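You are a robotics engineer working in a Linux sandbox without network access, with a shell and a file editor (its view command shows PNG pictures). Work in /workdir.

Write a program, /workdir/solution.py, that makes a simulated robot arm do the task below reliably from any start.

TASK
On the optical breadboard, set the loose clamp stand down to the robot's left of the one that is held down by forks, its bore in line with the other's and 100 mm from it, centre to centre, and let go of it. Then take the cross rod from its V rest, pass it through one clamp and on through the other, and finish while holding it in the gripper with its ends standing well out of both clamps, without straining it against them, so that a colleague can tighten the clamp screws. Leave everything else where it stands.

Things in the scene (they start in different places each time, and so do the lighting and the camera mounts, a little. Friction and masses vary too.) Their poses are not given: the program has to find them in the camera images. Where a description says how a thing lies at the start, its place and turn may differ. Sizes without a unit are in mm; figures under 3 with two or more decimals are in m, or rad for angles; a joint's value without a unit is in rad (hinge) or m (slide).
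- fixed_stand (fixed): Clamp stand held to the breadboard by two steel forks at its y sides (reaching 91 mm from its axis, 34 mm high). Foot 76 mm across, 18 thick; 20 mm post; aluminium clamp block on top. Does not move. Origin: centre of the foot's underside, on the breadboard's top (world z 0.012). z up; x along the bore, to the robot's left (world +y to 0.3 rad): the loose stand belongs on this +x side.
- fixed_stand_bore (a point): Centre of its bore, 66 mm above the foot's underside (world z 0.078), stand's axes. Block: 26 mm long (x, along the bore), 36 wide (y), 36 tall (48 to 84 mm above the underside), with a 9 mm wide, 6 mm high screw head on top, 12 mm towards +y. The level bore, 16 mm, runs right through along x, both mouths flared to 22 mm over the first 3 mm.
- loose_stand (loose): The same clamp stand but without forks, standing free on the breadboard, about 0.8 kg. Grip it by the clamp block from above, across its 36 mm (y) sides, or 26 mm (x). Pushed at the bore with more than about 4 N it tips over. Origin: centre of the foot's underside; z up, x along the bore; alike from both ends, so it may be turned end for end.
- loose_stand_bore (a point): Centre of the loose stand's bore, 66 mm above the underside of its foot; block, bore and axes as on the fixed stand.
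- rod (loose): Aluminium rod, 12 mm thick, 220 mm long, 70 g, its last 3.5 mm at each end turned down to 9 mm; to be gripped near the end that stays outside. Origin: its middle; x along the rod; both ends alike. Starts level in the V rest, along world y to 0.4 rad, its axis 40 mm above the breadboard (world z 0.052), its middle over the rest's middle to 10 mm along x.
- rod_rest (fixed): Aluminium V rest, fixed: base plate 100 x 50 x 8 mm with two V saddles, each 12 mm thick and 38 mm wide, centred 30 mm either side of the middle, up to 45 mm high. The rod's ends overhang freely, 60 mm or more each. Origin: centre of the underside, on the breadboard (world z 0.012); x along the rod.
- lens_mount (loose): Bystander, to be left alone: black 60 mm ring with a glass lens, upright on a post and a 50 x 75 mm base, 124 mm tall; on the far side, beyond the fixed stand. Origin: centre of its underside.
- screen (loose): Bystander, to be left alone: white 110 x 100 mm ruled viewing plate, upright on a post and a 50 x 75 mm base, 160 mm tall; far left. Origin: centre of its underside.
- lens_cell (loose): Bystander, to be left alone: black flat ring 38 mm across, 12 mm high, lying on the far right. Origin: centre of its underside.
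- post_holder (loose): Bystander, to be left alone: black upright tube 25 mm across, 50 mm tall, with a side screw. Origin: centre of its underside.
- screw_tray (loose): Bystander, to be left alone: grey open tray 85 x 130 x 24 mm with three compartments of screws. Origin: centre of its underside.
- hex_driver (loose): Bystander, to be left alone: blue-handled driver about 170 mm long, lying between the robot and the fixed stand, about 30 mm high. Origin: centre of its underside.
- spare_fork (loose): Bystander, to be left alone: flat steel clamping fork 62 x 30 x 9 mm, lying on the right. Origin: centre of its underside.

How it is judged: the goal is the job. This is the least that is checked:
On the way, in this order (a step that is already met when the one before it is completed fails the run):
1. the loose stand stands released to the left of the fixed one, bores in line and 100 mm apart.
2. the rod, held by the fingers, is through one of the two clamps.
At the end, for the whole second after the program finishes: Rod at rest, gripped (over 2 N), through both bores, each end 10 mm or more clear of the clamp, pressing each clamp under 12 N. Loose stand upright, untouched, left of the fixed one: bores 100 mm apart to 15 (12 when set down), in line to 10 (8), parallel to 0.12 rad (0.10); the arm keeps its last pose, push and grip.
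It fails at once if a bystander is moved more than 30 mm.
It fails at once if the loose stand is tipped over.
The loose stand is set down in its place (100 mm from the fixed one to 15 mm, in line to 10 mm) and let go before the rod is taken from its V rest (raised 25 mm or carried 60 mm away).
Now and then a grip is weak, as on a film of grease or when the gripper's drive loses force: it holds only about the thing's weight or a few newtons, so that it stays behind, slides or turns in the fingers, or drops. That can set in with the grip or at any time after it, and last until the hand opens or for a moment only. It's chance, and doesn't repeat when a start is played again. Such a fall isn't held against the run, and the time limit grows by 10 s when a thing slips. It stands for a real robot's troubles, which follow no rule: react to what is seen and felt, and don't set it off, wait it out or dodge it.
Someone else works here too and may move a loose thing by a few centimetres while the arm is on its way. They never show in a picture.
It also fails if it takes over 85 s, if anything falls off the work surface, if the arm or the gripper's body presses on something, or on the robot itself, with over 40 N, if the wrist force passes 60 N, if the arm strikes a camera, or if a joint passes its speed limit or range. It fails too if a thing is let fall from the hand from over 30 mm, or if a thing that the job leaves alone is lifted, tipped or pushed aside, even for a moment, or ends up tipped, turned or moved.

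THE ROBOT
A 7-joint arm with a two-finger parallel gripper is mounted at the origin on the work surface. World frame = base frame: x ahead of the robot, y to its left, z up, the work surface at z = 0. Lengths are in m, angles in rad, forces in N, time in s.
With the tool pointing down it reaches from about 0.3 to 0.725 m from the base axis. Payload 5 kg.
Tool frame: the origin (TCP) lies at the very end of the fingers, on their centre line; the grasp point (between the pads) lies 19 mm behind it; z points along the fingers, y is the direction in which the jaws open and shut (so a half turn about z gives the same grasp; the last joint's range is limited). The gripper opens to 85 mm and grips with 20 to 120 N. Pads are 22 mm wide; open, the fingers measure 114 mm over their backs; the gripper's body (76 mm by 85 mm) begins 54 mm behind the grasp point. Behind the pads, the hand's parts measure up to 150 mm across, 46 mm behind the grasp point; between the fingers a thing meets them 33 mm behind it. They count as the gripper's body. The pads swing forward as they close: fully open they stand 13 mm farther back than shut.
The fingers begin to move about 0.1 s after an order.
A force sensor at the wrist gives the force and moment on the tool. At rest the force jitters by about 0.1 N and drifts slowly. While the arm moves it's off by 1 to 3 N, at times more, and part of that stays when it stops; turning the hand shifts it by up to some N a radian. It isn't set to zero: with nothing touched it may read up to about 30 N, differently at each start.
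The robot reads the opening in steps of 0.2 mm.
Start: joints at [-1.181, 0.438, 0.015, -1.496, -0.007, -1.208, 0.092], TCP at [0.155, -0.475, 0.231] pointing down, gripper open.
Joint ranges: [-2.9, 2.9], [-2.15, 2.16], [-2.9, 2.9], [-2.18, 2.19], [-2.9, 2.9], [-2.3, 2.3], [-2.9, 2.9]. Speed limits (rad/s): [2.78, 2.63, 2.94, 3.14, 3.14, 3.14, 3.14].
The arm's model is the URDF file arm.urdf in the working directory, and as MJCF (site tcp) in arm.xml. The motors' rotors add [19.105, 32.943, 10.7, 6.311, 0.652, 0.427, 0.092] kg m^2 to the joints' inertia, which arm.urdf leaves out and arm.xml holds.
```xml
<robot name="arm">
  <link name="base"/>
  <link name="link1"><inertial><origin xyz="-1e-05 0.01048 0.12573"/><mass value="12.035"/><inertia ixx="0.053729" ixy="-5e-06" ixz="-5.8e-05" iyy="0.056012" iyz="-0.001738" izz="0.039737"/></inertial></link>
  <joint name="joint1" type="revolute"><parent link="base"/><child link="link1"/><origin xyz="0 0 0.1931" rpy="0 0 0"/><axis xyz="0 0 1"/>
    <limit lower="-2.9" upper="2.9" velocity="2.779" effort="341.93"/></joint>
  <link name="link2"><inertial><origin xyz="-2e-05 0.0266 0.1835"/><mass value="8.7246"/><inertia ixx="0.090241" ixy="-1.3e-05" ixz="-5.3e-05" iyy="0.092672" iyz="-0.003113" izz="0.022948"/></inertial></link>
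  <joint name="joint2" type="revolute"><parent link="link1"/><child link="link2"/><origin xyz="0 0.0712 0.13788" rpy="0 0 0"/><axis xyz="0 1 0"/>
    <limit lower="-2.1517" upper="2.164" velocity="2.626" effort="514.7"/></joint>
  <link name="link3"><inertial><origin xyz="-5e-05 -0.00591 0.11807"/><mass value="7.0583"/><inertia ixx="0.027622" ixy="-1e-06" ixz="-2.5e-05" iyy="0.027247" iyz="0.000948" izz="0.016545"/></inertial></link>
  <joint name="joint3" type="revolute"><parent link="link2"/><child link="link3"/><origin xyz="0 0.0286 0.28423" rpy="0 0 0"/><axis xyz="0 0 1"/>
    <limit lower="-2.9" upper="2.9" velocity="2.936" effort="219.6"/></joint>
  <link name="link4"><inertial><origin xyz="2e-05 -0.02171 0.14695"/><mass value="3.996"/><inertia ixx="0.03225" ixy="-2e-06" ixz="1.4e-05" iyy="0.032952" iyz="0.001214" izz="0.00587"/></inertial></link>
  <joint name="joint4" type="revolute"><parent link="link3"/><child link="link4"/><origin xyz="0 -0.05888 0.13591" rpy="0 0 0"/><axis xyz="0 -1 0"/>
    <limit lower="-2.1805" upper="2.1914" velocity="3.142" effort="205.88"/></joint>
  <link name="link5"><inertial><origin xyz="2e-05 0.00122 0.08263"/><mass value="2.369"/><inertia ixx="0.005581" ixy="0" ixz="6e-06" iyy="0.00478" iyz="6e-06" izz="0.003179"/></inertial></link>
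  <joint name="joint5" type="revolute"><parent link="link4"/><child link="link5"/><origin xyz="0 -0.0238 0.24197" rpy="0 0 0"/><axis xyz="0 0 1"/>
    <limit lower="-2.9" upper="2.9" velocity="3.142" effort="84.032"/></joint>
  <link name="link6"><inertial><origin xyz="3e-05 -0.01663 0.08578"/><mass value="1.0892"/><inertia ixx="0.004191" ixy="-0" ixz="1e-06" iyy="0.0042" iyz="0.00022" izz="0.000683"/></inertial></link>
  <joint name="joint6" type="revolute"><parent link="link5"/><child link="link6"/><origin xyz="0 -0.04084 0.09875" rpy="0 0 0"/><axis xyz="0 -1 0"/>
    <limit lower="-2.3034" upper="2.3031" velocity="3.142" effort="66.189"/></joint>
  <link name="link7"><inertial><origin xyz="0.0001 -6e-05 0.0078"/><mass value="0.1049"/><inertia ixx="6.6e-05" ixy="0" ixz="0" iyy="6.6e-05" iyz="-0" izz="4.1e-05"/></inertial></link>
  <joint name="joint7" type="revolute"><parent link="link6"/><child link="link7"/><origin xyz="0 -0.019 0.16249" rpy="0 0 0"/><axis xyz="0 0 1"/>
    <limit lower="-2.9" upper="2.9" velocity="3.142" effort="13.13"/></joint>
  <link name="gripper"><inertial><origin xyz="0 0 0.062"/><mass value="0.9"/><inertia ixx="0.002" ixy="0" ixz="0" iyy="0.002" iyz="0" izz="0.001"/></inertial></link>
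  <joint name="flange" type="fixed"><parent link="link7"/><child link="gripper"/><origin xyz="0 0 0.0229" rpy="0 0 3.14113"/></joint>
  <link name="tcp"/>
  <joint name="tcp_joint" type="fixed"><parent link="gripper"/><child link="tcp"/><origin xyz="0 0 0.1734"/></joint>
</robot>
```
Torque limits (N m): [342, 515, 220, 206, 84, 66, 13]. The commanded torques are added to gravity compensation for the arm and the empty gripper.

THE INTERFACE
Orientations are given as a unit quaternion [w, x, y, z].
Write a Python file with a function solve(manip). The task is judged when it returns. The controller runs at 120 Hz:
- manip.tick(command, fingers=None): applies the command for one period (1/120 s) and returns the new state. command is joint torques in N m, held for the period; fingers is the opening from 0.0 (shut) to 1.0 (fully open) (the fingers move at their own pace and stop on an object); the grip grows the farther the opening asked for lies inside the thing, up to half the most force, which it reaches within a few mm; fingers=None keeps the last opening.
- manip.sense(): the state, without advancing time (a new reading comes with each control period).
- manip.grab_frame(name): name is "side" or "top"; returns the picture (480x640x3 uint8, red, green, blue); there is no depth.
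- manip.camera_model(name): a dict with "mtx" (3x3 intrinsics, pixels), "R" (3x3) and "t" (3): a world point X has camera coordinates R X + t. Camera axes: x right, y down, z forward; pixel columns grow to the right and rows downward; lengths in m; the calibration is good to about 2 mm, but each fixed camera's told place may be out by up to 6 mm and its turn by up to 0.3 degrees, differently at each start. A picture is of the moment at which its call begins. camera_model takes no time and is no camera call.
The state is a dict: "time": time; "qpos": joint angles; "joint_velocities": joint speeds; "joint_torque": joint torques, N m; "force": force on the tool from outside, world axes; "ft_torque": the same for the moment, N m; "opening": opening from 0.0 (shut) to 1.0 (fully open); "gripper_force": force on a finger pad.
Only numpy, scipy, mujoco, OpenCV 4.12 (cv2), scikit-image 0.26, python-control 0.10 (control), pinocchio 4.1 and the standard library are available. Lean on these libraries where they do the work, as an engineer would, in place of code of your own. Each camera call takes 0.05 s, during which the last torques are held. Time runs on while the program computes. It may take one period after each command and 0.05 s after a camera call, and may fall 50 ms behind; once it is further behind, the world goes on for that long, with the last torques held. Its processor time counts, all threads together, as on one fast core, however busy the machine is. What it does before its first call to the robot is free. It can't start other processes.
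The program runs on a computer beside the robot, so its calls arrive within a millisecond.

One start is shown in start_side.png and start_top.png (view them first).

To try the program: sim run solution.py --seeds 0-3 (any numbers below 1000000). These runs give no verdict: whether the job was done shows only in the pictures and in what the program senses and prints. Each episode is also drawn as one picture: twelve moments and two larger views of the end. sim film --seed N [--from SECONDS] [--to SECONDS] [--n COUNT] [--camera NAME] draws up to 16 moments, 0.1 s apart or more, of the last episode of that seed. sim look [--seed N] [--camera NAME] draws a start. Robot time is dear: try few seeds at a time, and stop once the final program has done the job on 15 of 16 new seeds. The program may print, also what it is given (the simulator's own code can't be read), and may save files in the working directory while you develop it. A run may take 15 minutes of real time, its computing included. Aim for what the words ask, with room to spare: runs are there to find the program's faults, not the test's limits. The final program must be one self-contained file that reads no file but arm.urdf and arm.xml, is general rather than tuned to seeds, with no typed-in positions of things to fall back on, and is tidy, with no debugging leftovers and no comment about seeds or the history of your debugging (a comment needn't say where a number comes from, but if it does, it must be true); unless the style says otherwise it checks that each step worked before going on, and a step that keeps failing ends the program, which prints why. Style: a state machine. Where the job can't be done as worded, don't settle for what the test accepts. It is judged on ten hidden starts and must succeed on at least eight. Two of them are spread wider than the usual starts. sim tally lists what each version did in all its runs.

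```bash
cd /workdir; ls -la; cat arm.xml; sim --help; nproc
```

View /workdir/start_side.png

View /workdir/start_top.png

```text
total 780
drwxr-xr-x  3 agent agent   4096 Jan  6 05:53 .
drwxr-xr-x 23 root  root    4096 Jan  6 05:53 ..
-rw-r--r--  1 agent agent   3484 Jan  1  1970 arm.urdf
-rw-r--r--  1 agent agent   2420 Jan  1  1970 arm.xml
drwxr-xr-x  2 agent agent   4096 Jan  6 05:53 pics
-rw-r--r--  1 agent agent 385855 Jan  1  1970 start_side.png
-rw-r--r--  1 agent agent 386556 Jan  1  1970 start_top.png
<mujoco model="arm">
  <compiler angle="radian" eulerseq="XYZ"/>
  <worldbody>
    <body name="link1" pos="0 0 0.1931" euler="0 0 0">
      <joint name="joint1" axis="0 0 1" range="-2.9 2.9" armature="19.1"/>
      <inertial pos="-1e-05 0.01048 0.12573" mass="12.035" fullinertia="0.053729 0.056012 0.039737 -5e-06 -5.8e-05 -0.001738"/>
      <body name="link2" pos="0 0.0712 0.13788" euler="0 0 0">
        <joint name="joint2" axis="0 1 0" range="-2.1517 2.164" armature="32.9"/>
        <inertial pos="-2e-05 0.0266 0.1835" mass="8.7246" fullinertia="0.090241 0.092672 0.022948 -1.3e-05 -5.3e-05 -0.003113"/>
        <body name="link3" pos="0 0.0286 0.28423" euler="0 0 0">
          <joint name="joint3" axis="0 0 1" range="-2.9 2.9" armature="10.7"/>
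          <inertial pos="-5e-05 -0.00591 0.11807" mass="7.0583" fullinertia="0.027622 0.027247 0.016545 -1e-06 -2.5e-05 0.000948"/>
          <body name="link4" pos="0 -0.05888 0.13591" euler="0 0 0">
            <joint name="joint4" axis="0 -1 0" range="-2.1805 2.1914" armature="6.31"/>
            <inertial pos="2e-05 -0.02171 0.14695" mass="3.996" fullinertia="0.03225 0.032952 0.00587 -2e-06 1.4e-05 0.001214"/>
            <body name="link5" pos="0 -0.0238 0.24197" euler="0 0 0">
              <joint name="joint5" axis="0 0 1" range="-2.9 2.9" armature="0.652"/>
              <inertial pos="2e-05 0.00122 0.08263" mass="2.369" fullinertia="0.005581 0.00478 0.003179 0 6e-06 6e-06"/>
              <body name="link6" pos="0 -0.04084 0.09875" euler="0 0 0">
                <joint name="joint6" axis="0 -1 0" range="-2.3034 2.3031" armature="0.427"/>
                <inertial pos="3e-05 -0.01663 0.08578" mass="1.0892" fullinertia="0.004191 0.0042 0.000683 -0 1e-06 0.00022"/>
                <body name="link7" pos="0 -0.019 0.16249" euler="0 0 0">
                  <joint name="joint7" axis="0 0 1" range="-2.9 2.9" armature="0.0923"/>
                  <inertial pos="0.0001 -6e-05 0.0078" mass="0.1049" fullinertia="6.6e-05 6.6e-05 4.1e-05 0 0 -0"/>
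                  <body name="gripper" pos="0 0 0.0229" euler="0 0 3.14113">
                    <inertial pos="0 0 0.062" mass="0.9" diaginertia="0.002 0.002 0.001"/>
                    <site name="tcp" pos="0 0 0.1734"/>
                  </body>
                </body>
              </body>
            </body>
          </body>
        </body>
      </body>
    </body>
  </worldbody>
</mujoco>usage: sim [-h] {run,look,film,tally} ...

positional arguments:
  {run,look,film,tally}

options:
  -h, --help            show this help message and exit
4
```

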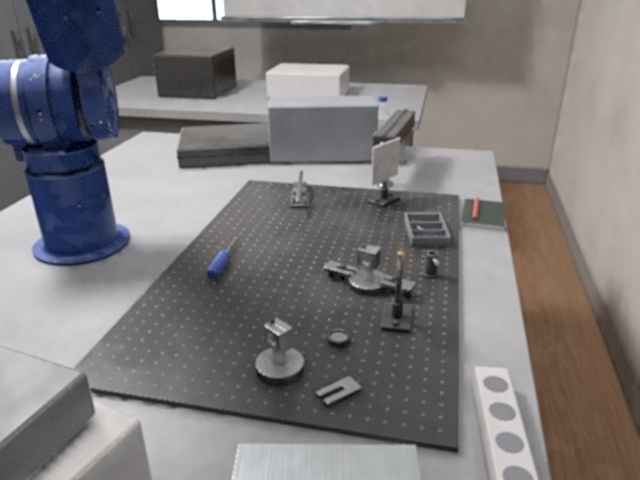

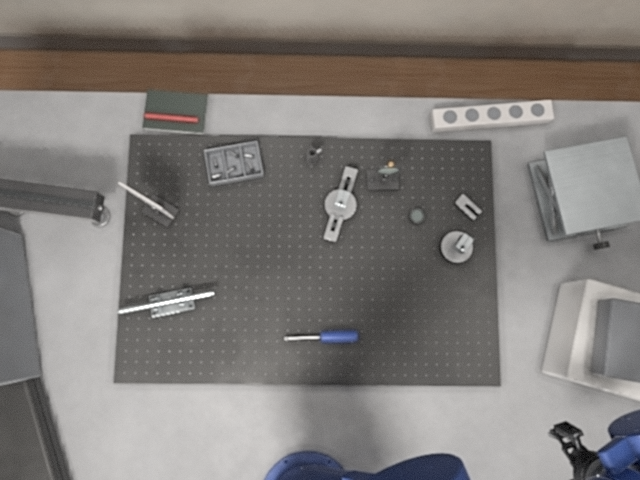

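```bash
cd /workdir; for c in run look film tally; do sim $c --help; done; ls pics; python -c "import mujoco,cv2;print(mujoco.__version__,cv2.__version__)"; python -V; pip list 2>/dev/null
```

```bash
cd /workdir; python -c "
import cv2
a=cv2.imread('start_top.png');b=cv2.imread('start_side.png')
cv2.imwrite('/tmp/a.png',cv2.resize(a[120:400,100:520],None,fx=3.5,fy=3.5,interpolation=cv2.INTER_CUBIC))
cv2.imwrite('/tmp/b.png',cv2.resize(b[130:420,190:480],None,fx=4,fy=4,interpolation=cv2.INTER_CUBIC))"
```

View /tmp/a.png

View /tmp/b.png

```text
usage: sim run [-h] [--seeds SEEDS] [--film] program

positional arguments:
  program

options:
  -h, --help     show this help message and exit
  --seeds SEEDS
  --film
usage: sim look [-h] [--seed SEED] [--camera CAMERA]

options:
  -h, --help       show this help message and exit
  --seed SEED
  --camera CAMERA
usage: sim film [-h] [--seed SEED] [--from START] [--to STOP] [--n N]
                [--camera CAMERA]

options:
  -h, --help       show this help message and exit
  --seed SEED
  --from START
  --to STOP
  --n N
  --camera CAMERA
usage: sim tally [-h] [program]

positional arguments:
  program

options:
  -h, --help  show this help message and exit
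3.10.0 4.12.0
Python 3.13.15
```

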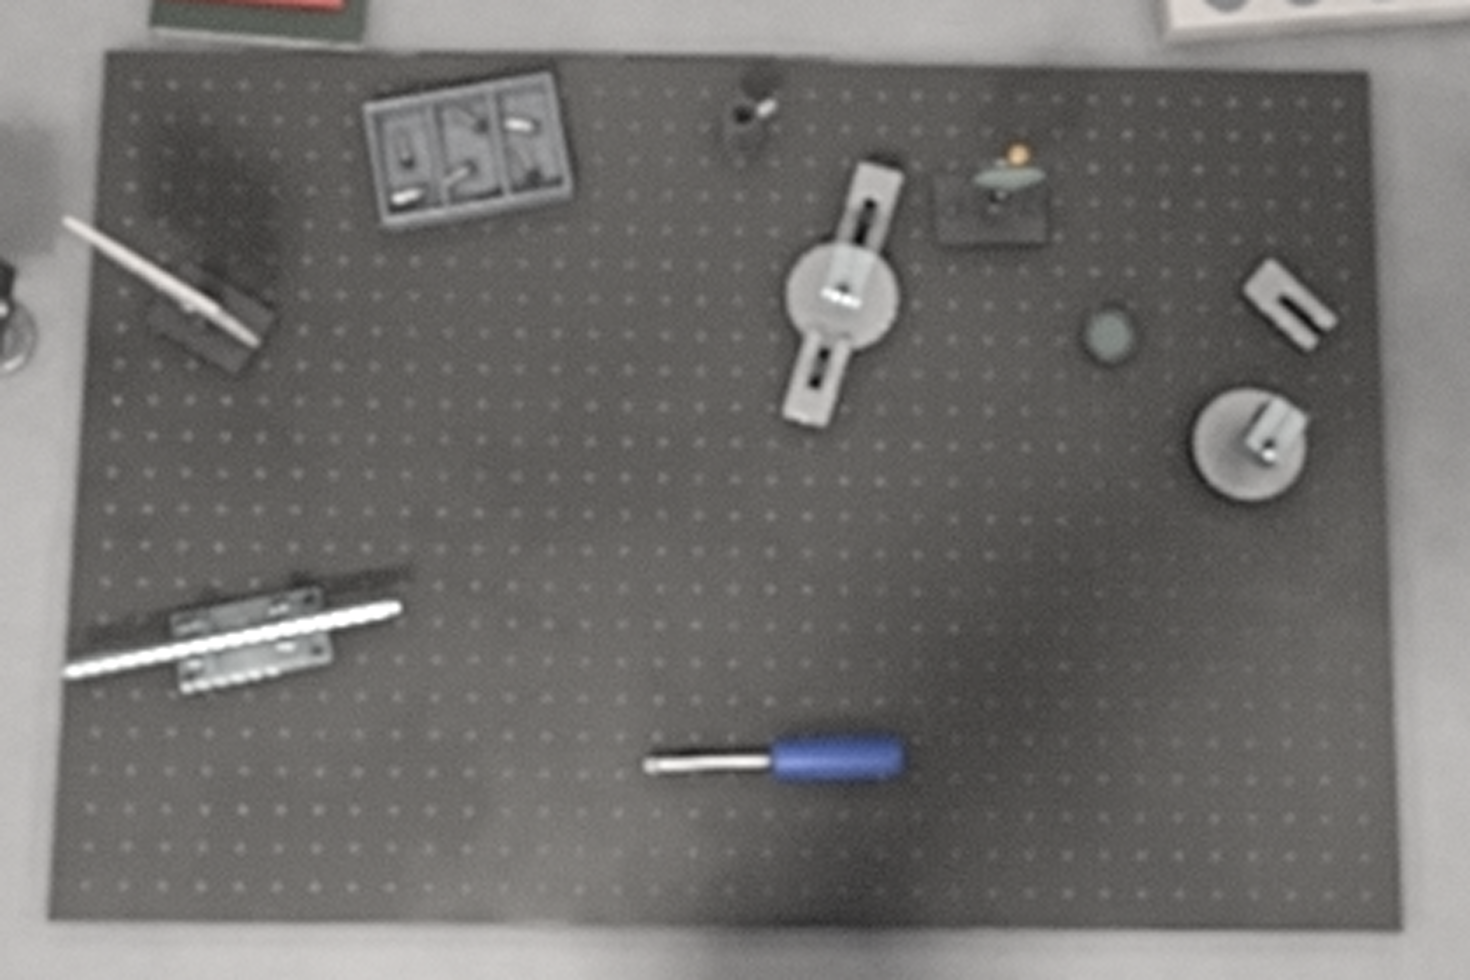

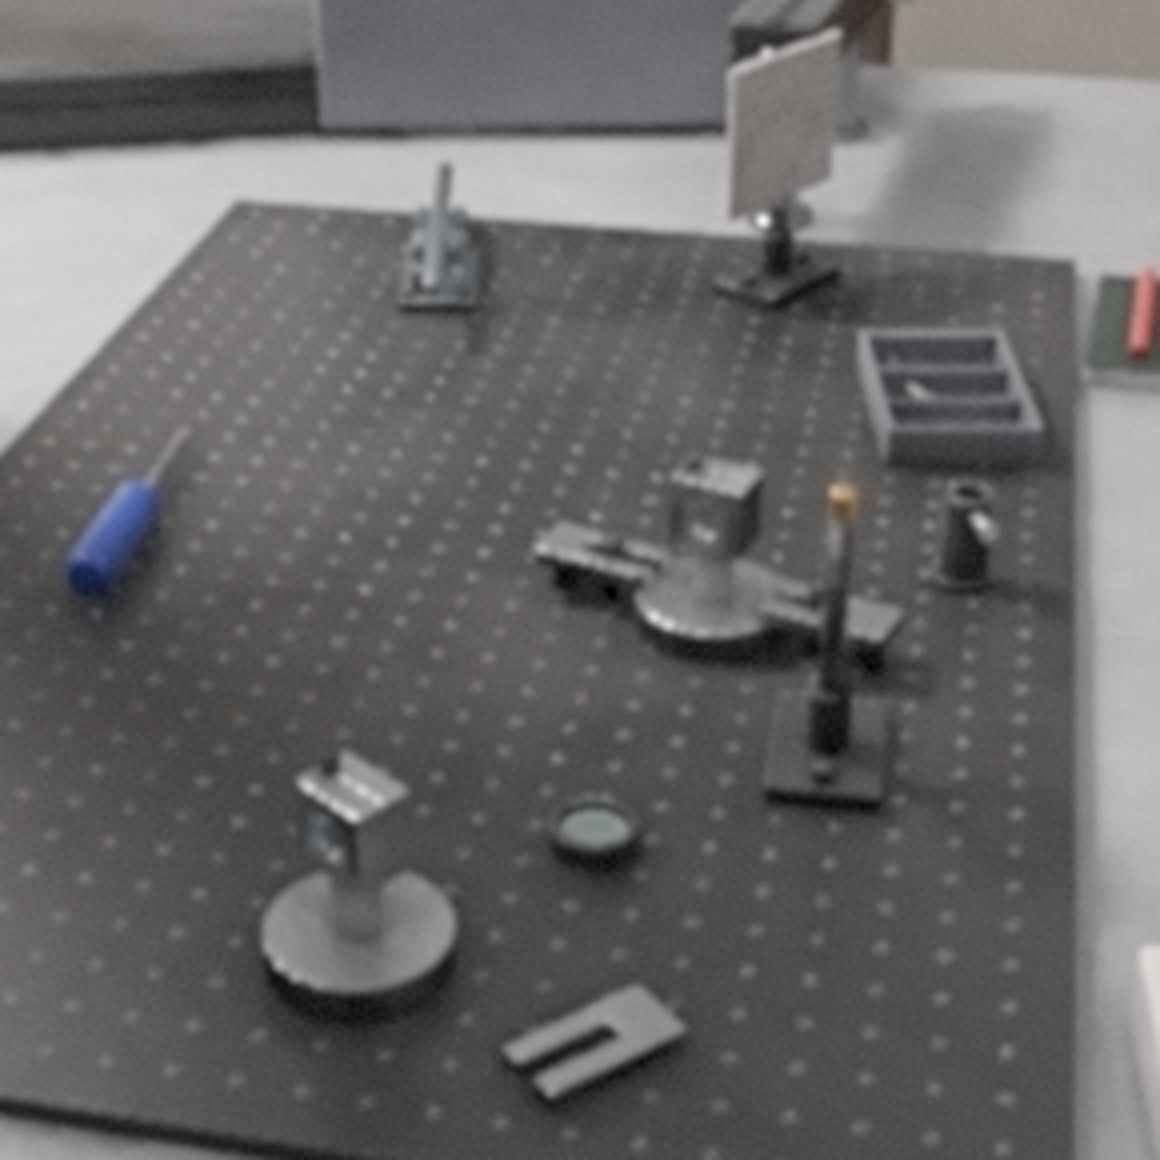

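```bash
cd /workdir; mkdir -p dev data; cat > dev/cap.py <<'E'
import numpy as np, time, os
def solve(manip):
    d={}
    for n in ("top","side"):
        d[n]=np.array([manip.grab_frame(n) for _ in range(3)])
        for k,v in manip.camera_model(n).items(): d[n+"_"+k]=np.array(v)
    name="data/c_%d.npz"%int(d["top"][0].sum())
    np.savez_compressed(name,**d)
    print(name); print(manip.sense())
    print({k:np.round(v,4).tolist() for k,v in d.items() if '_' in k})
E
time sim run dev/cap.py --seeds 0-11; ls data pics
```

```text
seed 0: ran (1.72 s, 0.12 s of it while the program computed)
  peaks (forces smoothed over 0.04 s; joint_speed as a share of its limit): {'wrist_N': 0.01, 'joint_speed': 0.0}
  printed:
    data/c_113066563.npz
    {'time': 0.4167, 'qpos': array([-1.18069427,  0.43814174,  0.01508636, -1.4968129 , -0.00672027,
           -1.20799956,  0.09169836]), 'joint_velocities': array([-0.00063897, -0.00077881, -0.00063951,  0.00029591, -0.00016724,
            0.00028199,  0.00157702]), 'joint_torque': array([ 6.10171205e-02, -5.23035871e+01, -3.42463553e+00,  1.90086134e+01,
           -1.05418040e+00, -5.32480307e-02, -4.44317013e-03]), 'force': array([  5.88064754,  11.34601953, -19.03136079]), 'ft_torque': array([ 0.3821326 , -0.02214995,  0.11389248]), 'gripper_force': 0.0, 'opening': 1.0009133489461357}
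    {'top_mtx': [[529.4544, 0.0, 319.8789], [0.0, 529.4544, 243.7247], [0.0, 0.0, 1.0]], 'top_R': [[-0.0073, -1.0, 0.0016], [-0.9873, 0.007, -0.1587], [0.1587, -0.0027, -0.9873]], 'top_t': [-0.021, 0.5761, 1.1921], 'side_mtx': [[559.1988, 0.0, 312.7408], [0.0, 559.1988, 243.1658], [0.0, 0.0, 1.0]], 'side_R': [[0.9698, 0.2436, 0.0096], [0.1136, -0.4164, -0.9021], [-0.2157, 0.8759, -0.4315]], 'side_t': [-0.55, -0.0004, 1.3173]}
seed 1: ran (1.71 s, 0.11 s of it while the program computed)
  peaks (forces smoothed over 0.04 s; joint_speed as a share of its limit): {'wrist_N': 0.01, 'joint_speed': 0.0}
  printed:
    data/c_112520898.npz
    {'time': 0.4083, 'qpos': array([-1.18070125,  0.43814381,  0.01508709, -1.49681625, -0.0067194 ,
           -1.20799367,  0.09170022]), 'joint_velocities': array([ 0.00184207, -0.00017677,  0.00071491,  0.00020189,  0.00091081,
            0.00101744,  0.00035366]), 'joint_torque': array([-3.31407925e-02, -5.23478092e+01, -3.45652551e+00,  1.89562636e+01,
           -1.07634800e+00, -4.42180526e-02,  6.23483120e-02]), 'force': array([  1.6600201 , -10.88003524,  -4.87528399]), 'ft_torque': array([ 0.02291224, -0.01304751,  0.01877985]), 'gripper_force': 0.0, 'opening': 1.0009133489461357}
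    {'top_mtx': [[529.4544, 0.0, 319.8789], [0.0, 529.4544, 243.7247], [0.0, 0.0, 1.0]], 'top_R': [[-0.0199, -0.9998, -0.0043], [-0.9858, 0.0204, -0.1668], [0.1668, 0.001, -0.986]], 'top_t': [0.0017, 0.572, 1.2111], 'side_mtx': [[559.1988, 0.0, 312.7408], [0.0, 559.1988, 243.1658], [0.0, 0.0, 1.0]], 'side_R': [[0.9733, 0.2284, -0.0252], [0.0797, -0.4382, -0.8953], [-0.2155, 0.8694, -0.4447]], 'side_t': [-0.5509, 0.0204, 1.3118]}
seed 2: ran (1.72 s, 0.12 s of it while the program computed)
  peaks (forces smoothed over 0.04 s; joint_speed as a share of its limit): {'wrist_N': 0.01, 'joint_speed': 0.0}
  printed:
    data/c_111683332.npz
    {'time': 0.4167, 'qpos': array([-1.18071064,  0.4381386 ,  0.01508573, -1.49681427, -0.00671823,
           -1.2079994 ,  0.0916984 ]), 'joint_velocities': array([ 7.15714720e-04, -1.02917527e-03, -1.30495154e-03, -3.79179727e-05,
           -8.83975542e-04,  1.06123913e-03, -3.64073386e-04]), 'joint_torque': array([ 1.36577850e-02, -5.23573279e+01, -3.43130679e+00,  1.89292192e+01,
           -1.12563380e+00, -6.81584112e-02,  6.28404583e-04]), 'force': array([ -0.38086315,  -4.09762224, -16.35604439]), 'ft_torque': array([ 0.08745571, -0.2437718 ,  0.05938575]), 'gripper_force': 0.0, 'opening': 1.0009133489461357}
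    {'top_mtx': [[529.4544, 0.0, 319.8789], [0.0, 529.4544, 243.7247], [0.0, 0.0, 1.0]], 'top_R': [[0.0144, -0.9996, 0.026], [-0.9866, -0.0185, -0.1623], [0.1628, -0.0233, -0.9864]], 'top_t': [-0.0333, 0.5786, 1.2166], 'side_mtx': [[559.1988, 0.0, 312.7408], [0.0, 559.1988, 243.1658], [0.0, 0.0, 1.0]], 'side_R': [[0.9709, 0.2393, 0.0133], [0.1237, -0.4529, -0.8829], [-0.2053, 0.8589, -0.4693]], 'side_t': [-0.5582, -0.0162, 1.3134]}
seed 3: ran (1.72 s, 0.12 s of it while the program computed)
  peaks (forces smoothed over 0.04 s; joint_speed as a share of its limit): {'wrist_N': 0.01, 'joint_speed': 0.0}
  printed:
    data/c_108625181.npz
    {'time': 0.4167, 'qpos': array([-1.18069906,  0.43813792,  0.01508377, -1.49681152, -0.00671779,
           -1.20800399,  0.09169787]), 'joint_velocities': array([-1.25057724e-04, -1.54949074e-05,  1.74633064e-03, -1.45958878e-03,
            6.98192024e-04, -1.01431659e-04,  2.39089579e-03]), 'joint_torque': array([-8.17953738e-03, -5.23331701e+01, -3.38593784e+00,  1.89931651e+01,
           -1.09555722e+00, -2.82535895e-02,  3.92995811e-02]), 'force': array([5.31424315, 0.09085643, 0.59887592]), 'ft_torque': array([-0.00226646, -0.06680848,  0.03987326]), 'gripper_force': 0.0, 'opening': 1.0009133489461357}
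    {'top_mtx': [[529.4544, 0.0, 319.8789], [0.0, 529.4544, 243.7247], [0.0, 0.0, 1.0]], 'top_R': [[0.0232, -0.9997, -0.0064], [-0.9907, -0.0222, -0.1342], [0.134, 0.0095, -0.9909]], 'top_t': [-0.0117, 0.5564, 1.2323], 'side_mtx': [[559.1988, 0.0, 312.7408], [0.0, 559.1988, 243.1658], [0.0, 0.0, 1.0]], 'side_R': [[0.9702, 0.2423, 0.0082], [0.113, -0.4222, -0.8994], [-0.2145, 0.8735, -0.437]], 'side_t': [-0.5367, 0.0056, 1.292]}
seed 4: ran (1.72 s, 0.12 s of it while the program computed)
  peaks (forces smoothed over 0.04 s; joint_speed as a share of its limit): {'wrist_N': 0.01, 'joint_speed': 0.0}
  printed:
    data/c_112374201.npz
    {'time': 0.4167, 'qpos': array([-1.18070071,  0.43813815,  0.01508576, -1.49681193, -0.00671999,
           -1.207999  ,  0.09169596]), 'joint_velocities': array([ 0.00025661, -0.00022815, -0.00046606,  0.00170042,  0.000384  ,
           -0.00153361,  0.00063413]), 'joint_torque': array([-1.92917183e-02, -5.23023816e+01, -3.45920385e+00,  1.89879965e+01,
           -1.09213366e+00, -1.29548368e-02, -1.02955114e-02]), 'force': array([-13.46379447,  -1.1744261 ,  -4.01066373]), 'ft_torque': array([-0.06241141,  0.37452215,  0.10287341]), 'gripper_force': 0.0, 'opening': 1.0009133489461357}
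    {'top_mtx': [[529.4544, 0.0, 319.8789], [0.0, 529.4544, 243.7247], [0.0, 0.0, 1.0]], 'top_R': [[0.0119, -0.9998, -0.0129], [-0.9856, -0.0095, -0.1686], [0.1685, 0.0147, -0.9856]], 'top_t': [-0.0119, 0.5755, 1.2135], 'side_mtx': [[559.1988, 0.0, 312.7408], [0.0, 559.1988, 243.1658], [0.0, 0.0, 1.0]], 'side_R': [[0.9604, 0.2787, 0.0023], [0.1245, -0.4219, -0.8981], [-0.2494, 0.8628, -0.4398]], 'side_t': [-0.5133, 0.0015, 1.3637]}
seed 5: ran (1.75 s, 0.15 s of it while the program computed)
  peaks (forces smoothed over 0.04 s; joint_speed as a share of its limit): {'wrist_N': 0.01, 'joint_speed': 0.0}
  printed:
    data/c_109679558.npz
    {'time': 0.45, 'qpos': array([-1.18069858,  0.43813891,  0.01508116, -1.49680846, -0.00671579,
           -1.20799954,  0.09169634]), 'joint_velocities': array([ 1.20096795e-03,  4.10922362e-04,  1.15412315e-03, -5.24029577e-04,
           -2.81708239e-03,  1.08561853e-05,  3.97125358e-04]), 'joint_torque': array([-1.00978012e-02, -5.23275258e+01, -3.37451630e+00,  1.89340279e+01,
           -1.05046323e+00,  1.87305765e-02, -4.62641661e-02]), 'force': array([  2.49230606, -13.33293145,  -2.59722292]), 'ft_torque': array([-0.89388923, -0.09670913, -0.40661933]), 'gripper_force': 0.0, 'opening': 1.0009133489461357}
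    {'top_mtx': [[529.4544, 0.0, 319.8789], [0.0, 529.4544, 243.7247], [0.0, 0.0, 1.0]], 'top_R': [[-0.0161, -0.9997, 0.0157], [-0.9878, 0.0135, -0.1549], [0.1547, -0.018, -0.9878]], 'top_t': [-0.0135, 0.5657, 1.2074], 'side_mtx': [[559.1988, 0.0, 312.7408], [0.0, 559.1988, 243.1658], [0.0, 0.0, 1.0]], 'side_R': [[0.9738, 0.2262, -0.0219], [0.0784, -0.425, -0.9018], [-0.2133, 0.8765, -0.4316]], 'side_t': [-0.538, 0.0433, 1.3111]}
seed 6: ran (1.73 s, 0.13 s of it while the program computed)
  peaks (forces smoothed over 0.04 s; joint_speed as a share of its limit): {'wrist_N': 0.01, 'joint_speed': 0.0}
  printed:
    data/c_113677295.npz
    {'time': 0.4333, 'qpos': array([-1.1806935 ,  0.43813924,  0.01508573, -1.49681281, -0.00671779,
           -1.20799746,  0.09169843]), 'joint_velocities': array([-7.91874934e-05,  3.50455106e-04,  1.09525429e-03,  1.50057011e-03,
            2.40754287e-04,  5.72276327e-04,  1.09170199e-03]), 'joint_torque': array([-1.34797571e-02, -5.23808515e+01, -3.37665336e+00,  1.89809120e+01,
           -1.12494320e+00,  4.43047462e-02, -2.31081361e-03]), 'force': array([-5.9140314 , 15.25224055,  1.68853274]), 'ft_torque': array([ 0.46994522,  0.22700465, -0.43293099]), 'gripper_force': 0.0, 'opening': 1.0009133489461357}
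    {'top_mtx': [[529.4544, 0.0, 319.8789], [0.0, 529.4544, 243.7247], [0.0, 0.0, 1.0]], 'top_R': [[0.0126, -0.9999, 0.0034], [-0.9896, -0.013, -0.1436], [0.1436, -0.0015, -0.9896]], 'top_t': [-0.0347, 0.5787, 1.2123], 'side_mtx': [[559.1988, 0.0, 312.7408], [0.0, 559.1988, 243.1658], [0.0, 0.0, 1.0]], 'side_R': [[0.9631, 0.2675, 0.0284], [0.1389, -0.4039, -0.9042], [-0.2304, 0.8748, -0.4262]], 'side_t': [-0.5316, 0.005, 1.3303]}
seed 7: ran (1.72 s, 0.12 s of it while the program computed)
  peaks (forces smoothed over 0.04 s; joint_speed as a share of its limit): {'wrist_N': 0.01, 'joint_speed': 0.0}
  printed:
    data/c_110808152.npz
    {'time': 0.4167, 'qpos': array([-1.18070026,  0.43814325,  0.01508267, -1.49680919, -0.00671393,
           -1.20799574,  0.0917048 ]), 'joint_velocities': array([ 0.00027294,  0.0007276 , -0.00057947,  0.00111464, -0.00054696,
            0.00014929, -0.00072333]), 'joint_torque': array([ 3.23649187e-02, -5.23373092e+01, -3.43657591e+00,  1.89930501e+01,
           -1.06745573e+00,  1.92342693e-02, -3.95469428e-02]), 'force': array([  3.20786646, -10.64915593,   1.14982757]), 'ft_torque': array([-0.25717591, -0.08176498, -0.1009629 ]), 'gripper_force': 0.0, 'opening': 1.0009133489461357}
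    {'top_mtx': [[529.4544, 0.0, 319.8789], [0.0, 529.4544, 243.7247], [0.0, 0.0, 1.0]], 'top_R': [[0.0295, -0.9995, -0.0112], [-0.9849, -0.0272, -0.1711], [0.1707, 0.016, -0.9852]], 'top_t': [-0.017, 0.5706, 1.1938], 'side_mtx': [[559.1988, 0.0, 312.7408], [0.0, 559.1988, 243.1658], [0.0, 0.0, 1.0]], 'side_R': [[0.9736, 0.2266, -0.0264], [0.0787, -0.4422, -0.8934], [-0.2141, 0.8678, -0.4484]], 'side_t': [-0.5303, 0.0146, 1.3263]}
seed 8: ran (1.75 s, 0.15 s of it while the program computed)
  peaks (forces smoothed over 0.04 s; joint_speed as a share of its limit): {'wrist_N': 0.01, 'joint_speed': 0.0}
  printed:
    data/c_108600025.npz
    {'time': 0.45, 'qpos': array([-1.18070174,  0.43813737,  0.0150877 , -1.49681388, -0.00672205,
           -1.2079979 ,  0.09170095]), 'joint_velocities': array([ 1.88201970e-03,  4.86610792e-04,  8.23505885e-04,  2.94653417e-05,
           -8.53971461e-04, -4.90601806e-04, -1.35451207e-03]), 'joint_torque': array([ 1.25331850e-02, -5.23442406e+01, -3.43860733e+00,  1.89349303e+01,
           -1.05109356e+00,  3.61281500e-02,  2.11038152e-02]), 'force': array([-0.24711432,  0.55303322,  9.62768997]), 'ft_torque': array([ 0.16453972, -0.05247501,  0.00860957]), 'gripper_force': 0.0, 'opening': 1.0009133489461357}
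    {'top_mtx': [[529.4544, 0.0, 319.8789], [0.0, 529.4544, 243.7247], [0.0, 0.0, 1.0]], 'top_R': [[0.0228, -0.9994, 0.0272], [-0.9894, -0.0264, -0.1426], [0.1432, -0.0237, -0.9894]], 'top_t': [-0.0467, 0.5728, 1.2153], 'side_mtx': [[559.1988, 0.0, 312.7408], [0.0, 559.1988, 243.1658], [0.0, 0.0, 1.0]], 'side_R': [[0.9678, 0.2516, -0.0032], [0.1092, -0.4315, -0.8955], [-0.2267, 0.8663, -0.4451]], 'side_t': [-0.5473, 0.0176, 1.3433]}
seed 9: ran (1.77 s, 0.17 s of it while the program computed)
  peaks (forces smoothed over 0.04 s; joint_speed as a share of its limit): {'wrist_N': 0.01, 'joint_speed': 0.0}
  printed:
    data/c_109461308.npz
    {'time': 0.4667, 'qpos': array([-1.18069871,  0.43813809,  0.01508337, -1.49681713, -0.0067184 ,
           -1.20799795,  0.09169918]), 'joint_velocities': array([-0.0006207 ,  0.00209604,  0.0004139 ,  0.00044256, -0.00154483,
           -0.00117868,  0.00244818]), 'joint_torque': array([-1.13908135e-03, -5.23030491e+01, -3.35600059e+00,  1.90150675e+01,
           -1.11114603e+00,  6.44299148e-03,  3.24333322e-02]), 'force': array([-5.97204625, -3.99929247, -8.31857769]), 'ft_torque': array([-0.12112532,  0.02465437,  0.07240422]), 'gripper_force': 0.0, 'opening': 1.0009133489461357}
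    {'top_mtx': [[529.4544, 0.0, 319.8789], [0.0, 529.4544, 243.7247], [0.0, 0.0, 1.0]], 'top_R': [[-0.0269, -0.9996, 0.0003], [-0.9856, 0.0265, -0.1671], [0.1671, -0.0048, -0.9859]], 'top_t': [-0.0022, 0.5835, 1.2137], 'side_mtx': [[559.1988, 0.0, 312.7408], [0.0, 559.1988, 243.1658], [0.0, 0.0, 1.0]], 'side_R': [[0.9652, 0.2607, 0.0219], [0.1352, -0.4255, -0.8948], [-0.224, 0.8666, -0.4459]], 'side_t': [-0.5532, -0.0059, 1.3215]}
seed 10: ran (1.71 s, 0.11 s of it while the program computed)
  peaks (forces smoothed over 0.04 s; joint_speed as a share of its limit): {'wrist_N': 0.01, 'joint_speed': 0.0}
  printed:
    data/c_107983173.npz
    {'time': 0.4083, 'qpos': array([-1.18070472,  0.43814439,  0.01508031, -1.49681394, -0.00671281,
           -1.20799937,  0.09170527]), 'joint_velocities': array([-0.00092467,  0.00172285,  0.00202117, -0.00169394,  0.00039446,
           -0.00018488, -0.00041685]), 'joint_torque': array([ 6.76501241e-02, -5.23177048e+01, -3.42417046e+00,  1.90156885e+01,
           -1.11078612e+00,  3.35109561e-02,  5.01505193e-03]), 'force': array([ 3.84378775, 19.70914931, 11.46455997]), 'ft_torque': array([-0.23510183,  0.44895055, -0.70419835]), 'gripper_force': 0.0, 'opening': 1.0009133489461357}
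    {'top_mtx': [[529.4544, 0.0, 319.8789], [0.0, 529.4544, 243.7247], [0.0, 0.0, 1.0]], 'top_R': [[0.0242, -0.9997, 0.0089], [-0.9923, -0.0251, -0.1212], [0.1213, -0.0059, -0.9926]], 'top_t': [-0.0421, 0.5526, 1.2417], 'side_mtx': [[559.1988, 0.0, 312.7408], [0.0, 559.1988, 243.1658], [0.0, 0.0, 1.0]], 'side_R': [[0.9628, 0.2689, 0.0251], [0.1429, -0.4283, -0.8923], [-0.2292, 0.8627, -0.4508]], 'side_t': [-0.5498, -0.0018, 1.3311]}
seed 11: ran (1.71 s, 0.11 s of it while the program computed)
  peaks (forces smoothed over 0.04 s; joint_speed as a share of its limit): {'wrist_N': 0.01, 'joint_speed': 0.0}
  printed:
    data/c_114921925.npz
    {'time': 0.4083, 'qpos': array([-1.18069888,  0.43813627,  0.01508182, -1.49681272, -0.00671122,
           -1.20800245,  0.09169147]), 'joint_velocities': array([ 0.00153338,  0.00101171,  0.00061619,  0.00131762, -0.00090415,
            0.00072961, -0.00048285]), 'joint_torque': array([ 2.25705071e-02, -5.23805954e+01, -3.41907862e+00,  1.89979941e+01,
           -1.07273359e+00,  3.83889314e-02,  9.39298488e-03]), 'force': array([-8.90437785,  5.69161939, -6.95265893]), 'ft_torque': array([ 0.03976991,  0.01695003, -0.049079  ]), 'gripper_force': 0.0, 'opening': 1.0009133489461357}
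    {'top_mtx': [[529.4544, 0.0, 319.8789], [0.0, 529.4544, 243.7247], [0.0, 0.0, 1.0]], 'top_R': [[-0.0059, -0.9999, -0.014], [-0.9873, 0.0081, -0.1585], [0.1586, 0.0128, -0.9873]], 'top_t': [0.001, 0.5704, 1.2252], 'side_mtx': [[559.1988, 0.0, 312.7408], [0.0, 559.1988, 243.1658], [0.0, 0.0, 1.0]], 'side_R': [[0.9647, 0.2635, -0.0025], [0.1162, -0.434, -0.8934], [-0.2364, 0.8615, -0.4493]], 'side_t': [-0.5244, 0.0108, 1.3522]}
12 run
data:
c_107983173.npz
c_108600025.npz
c_108625181.npz
c_109461308.npz
c_109679558.npz
c_110808152.npz
c_111683332.npz
c_112374201.npz
c_112520898.npz
c_113066563.npz
c_113677295.npz
c_114921925.npz

pics:

real	0m56.065s
user	0m0.076s
sys	0m0.031s
```

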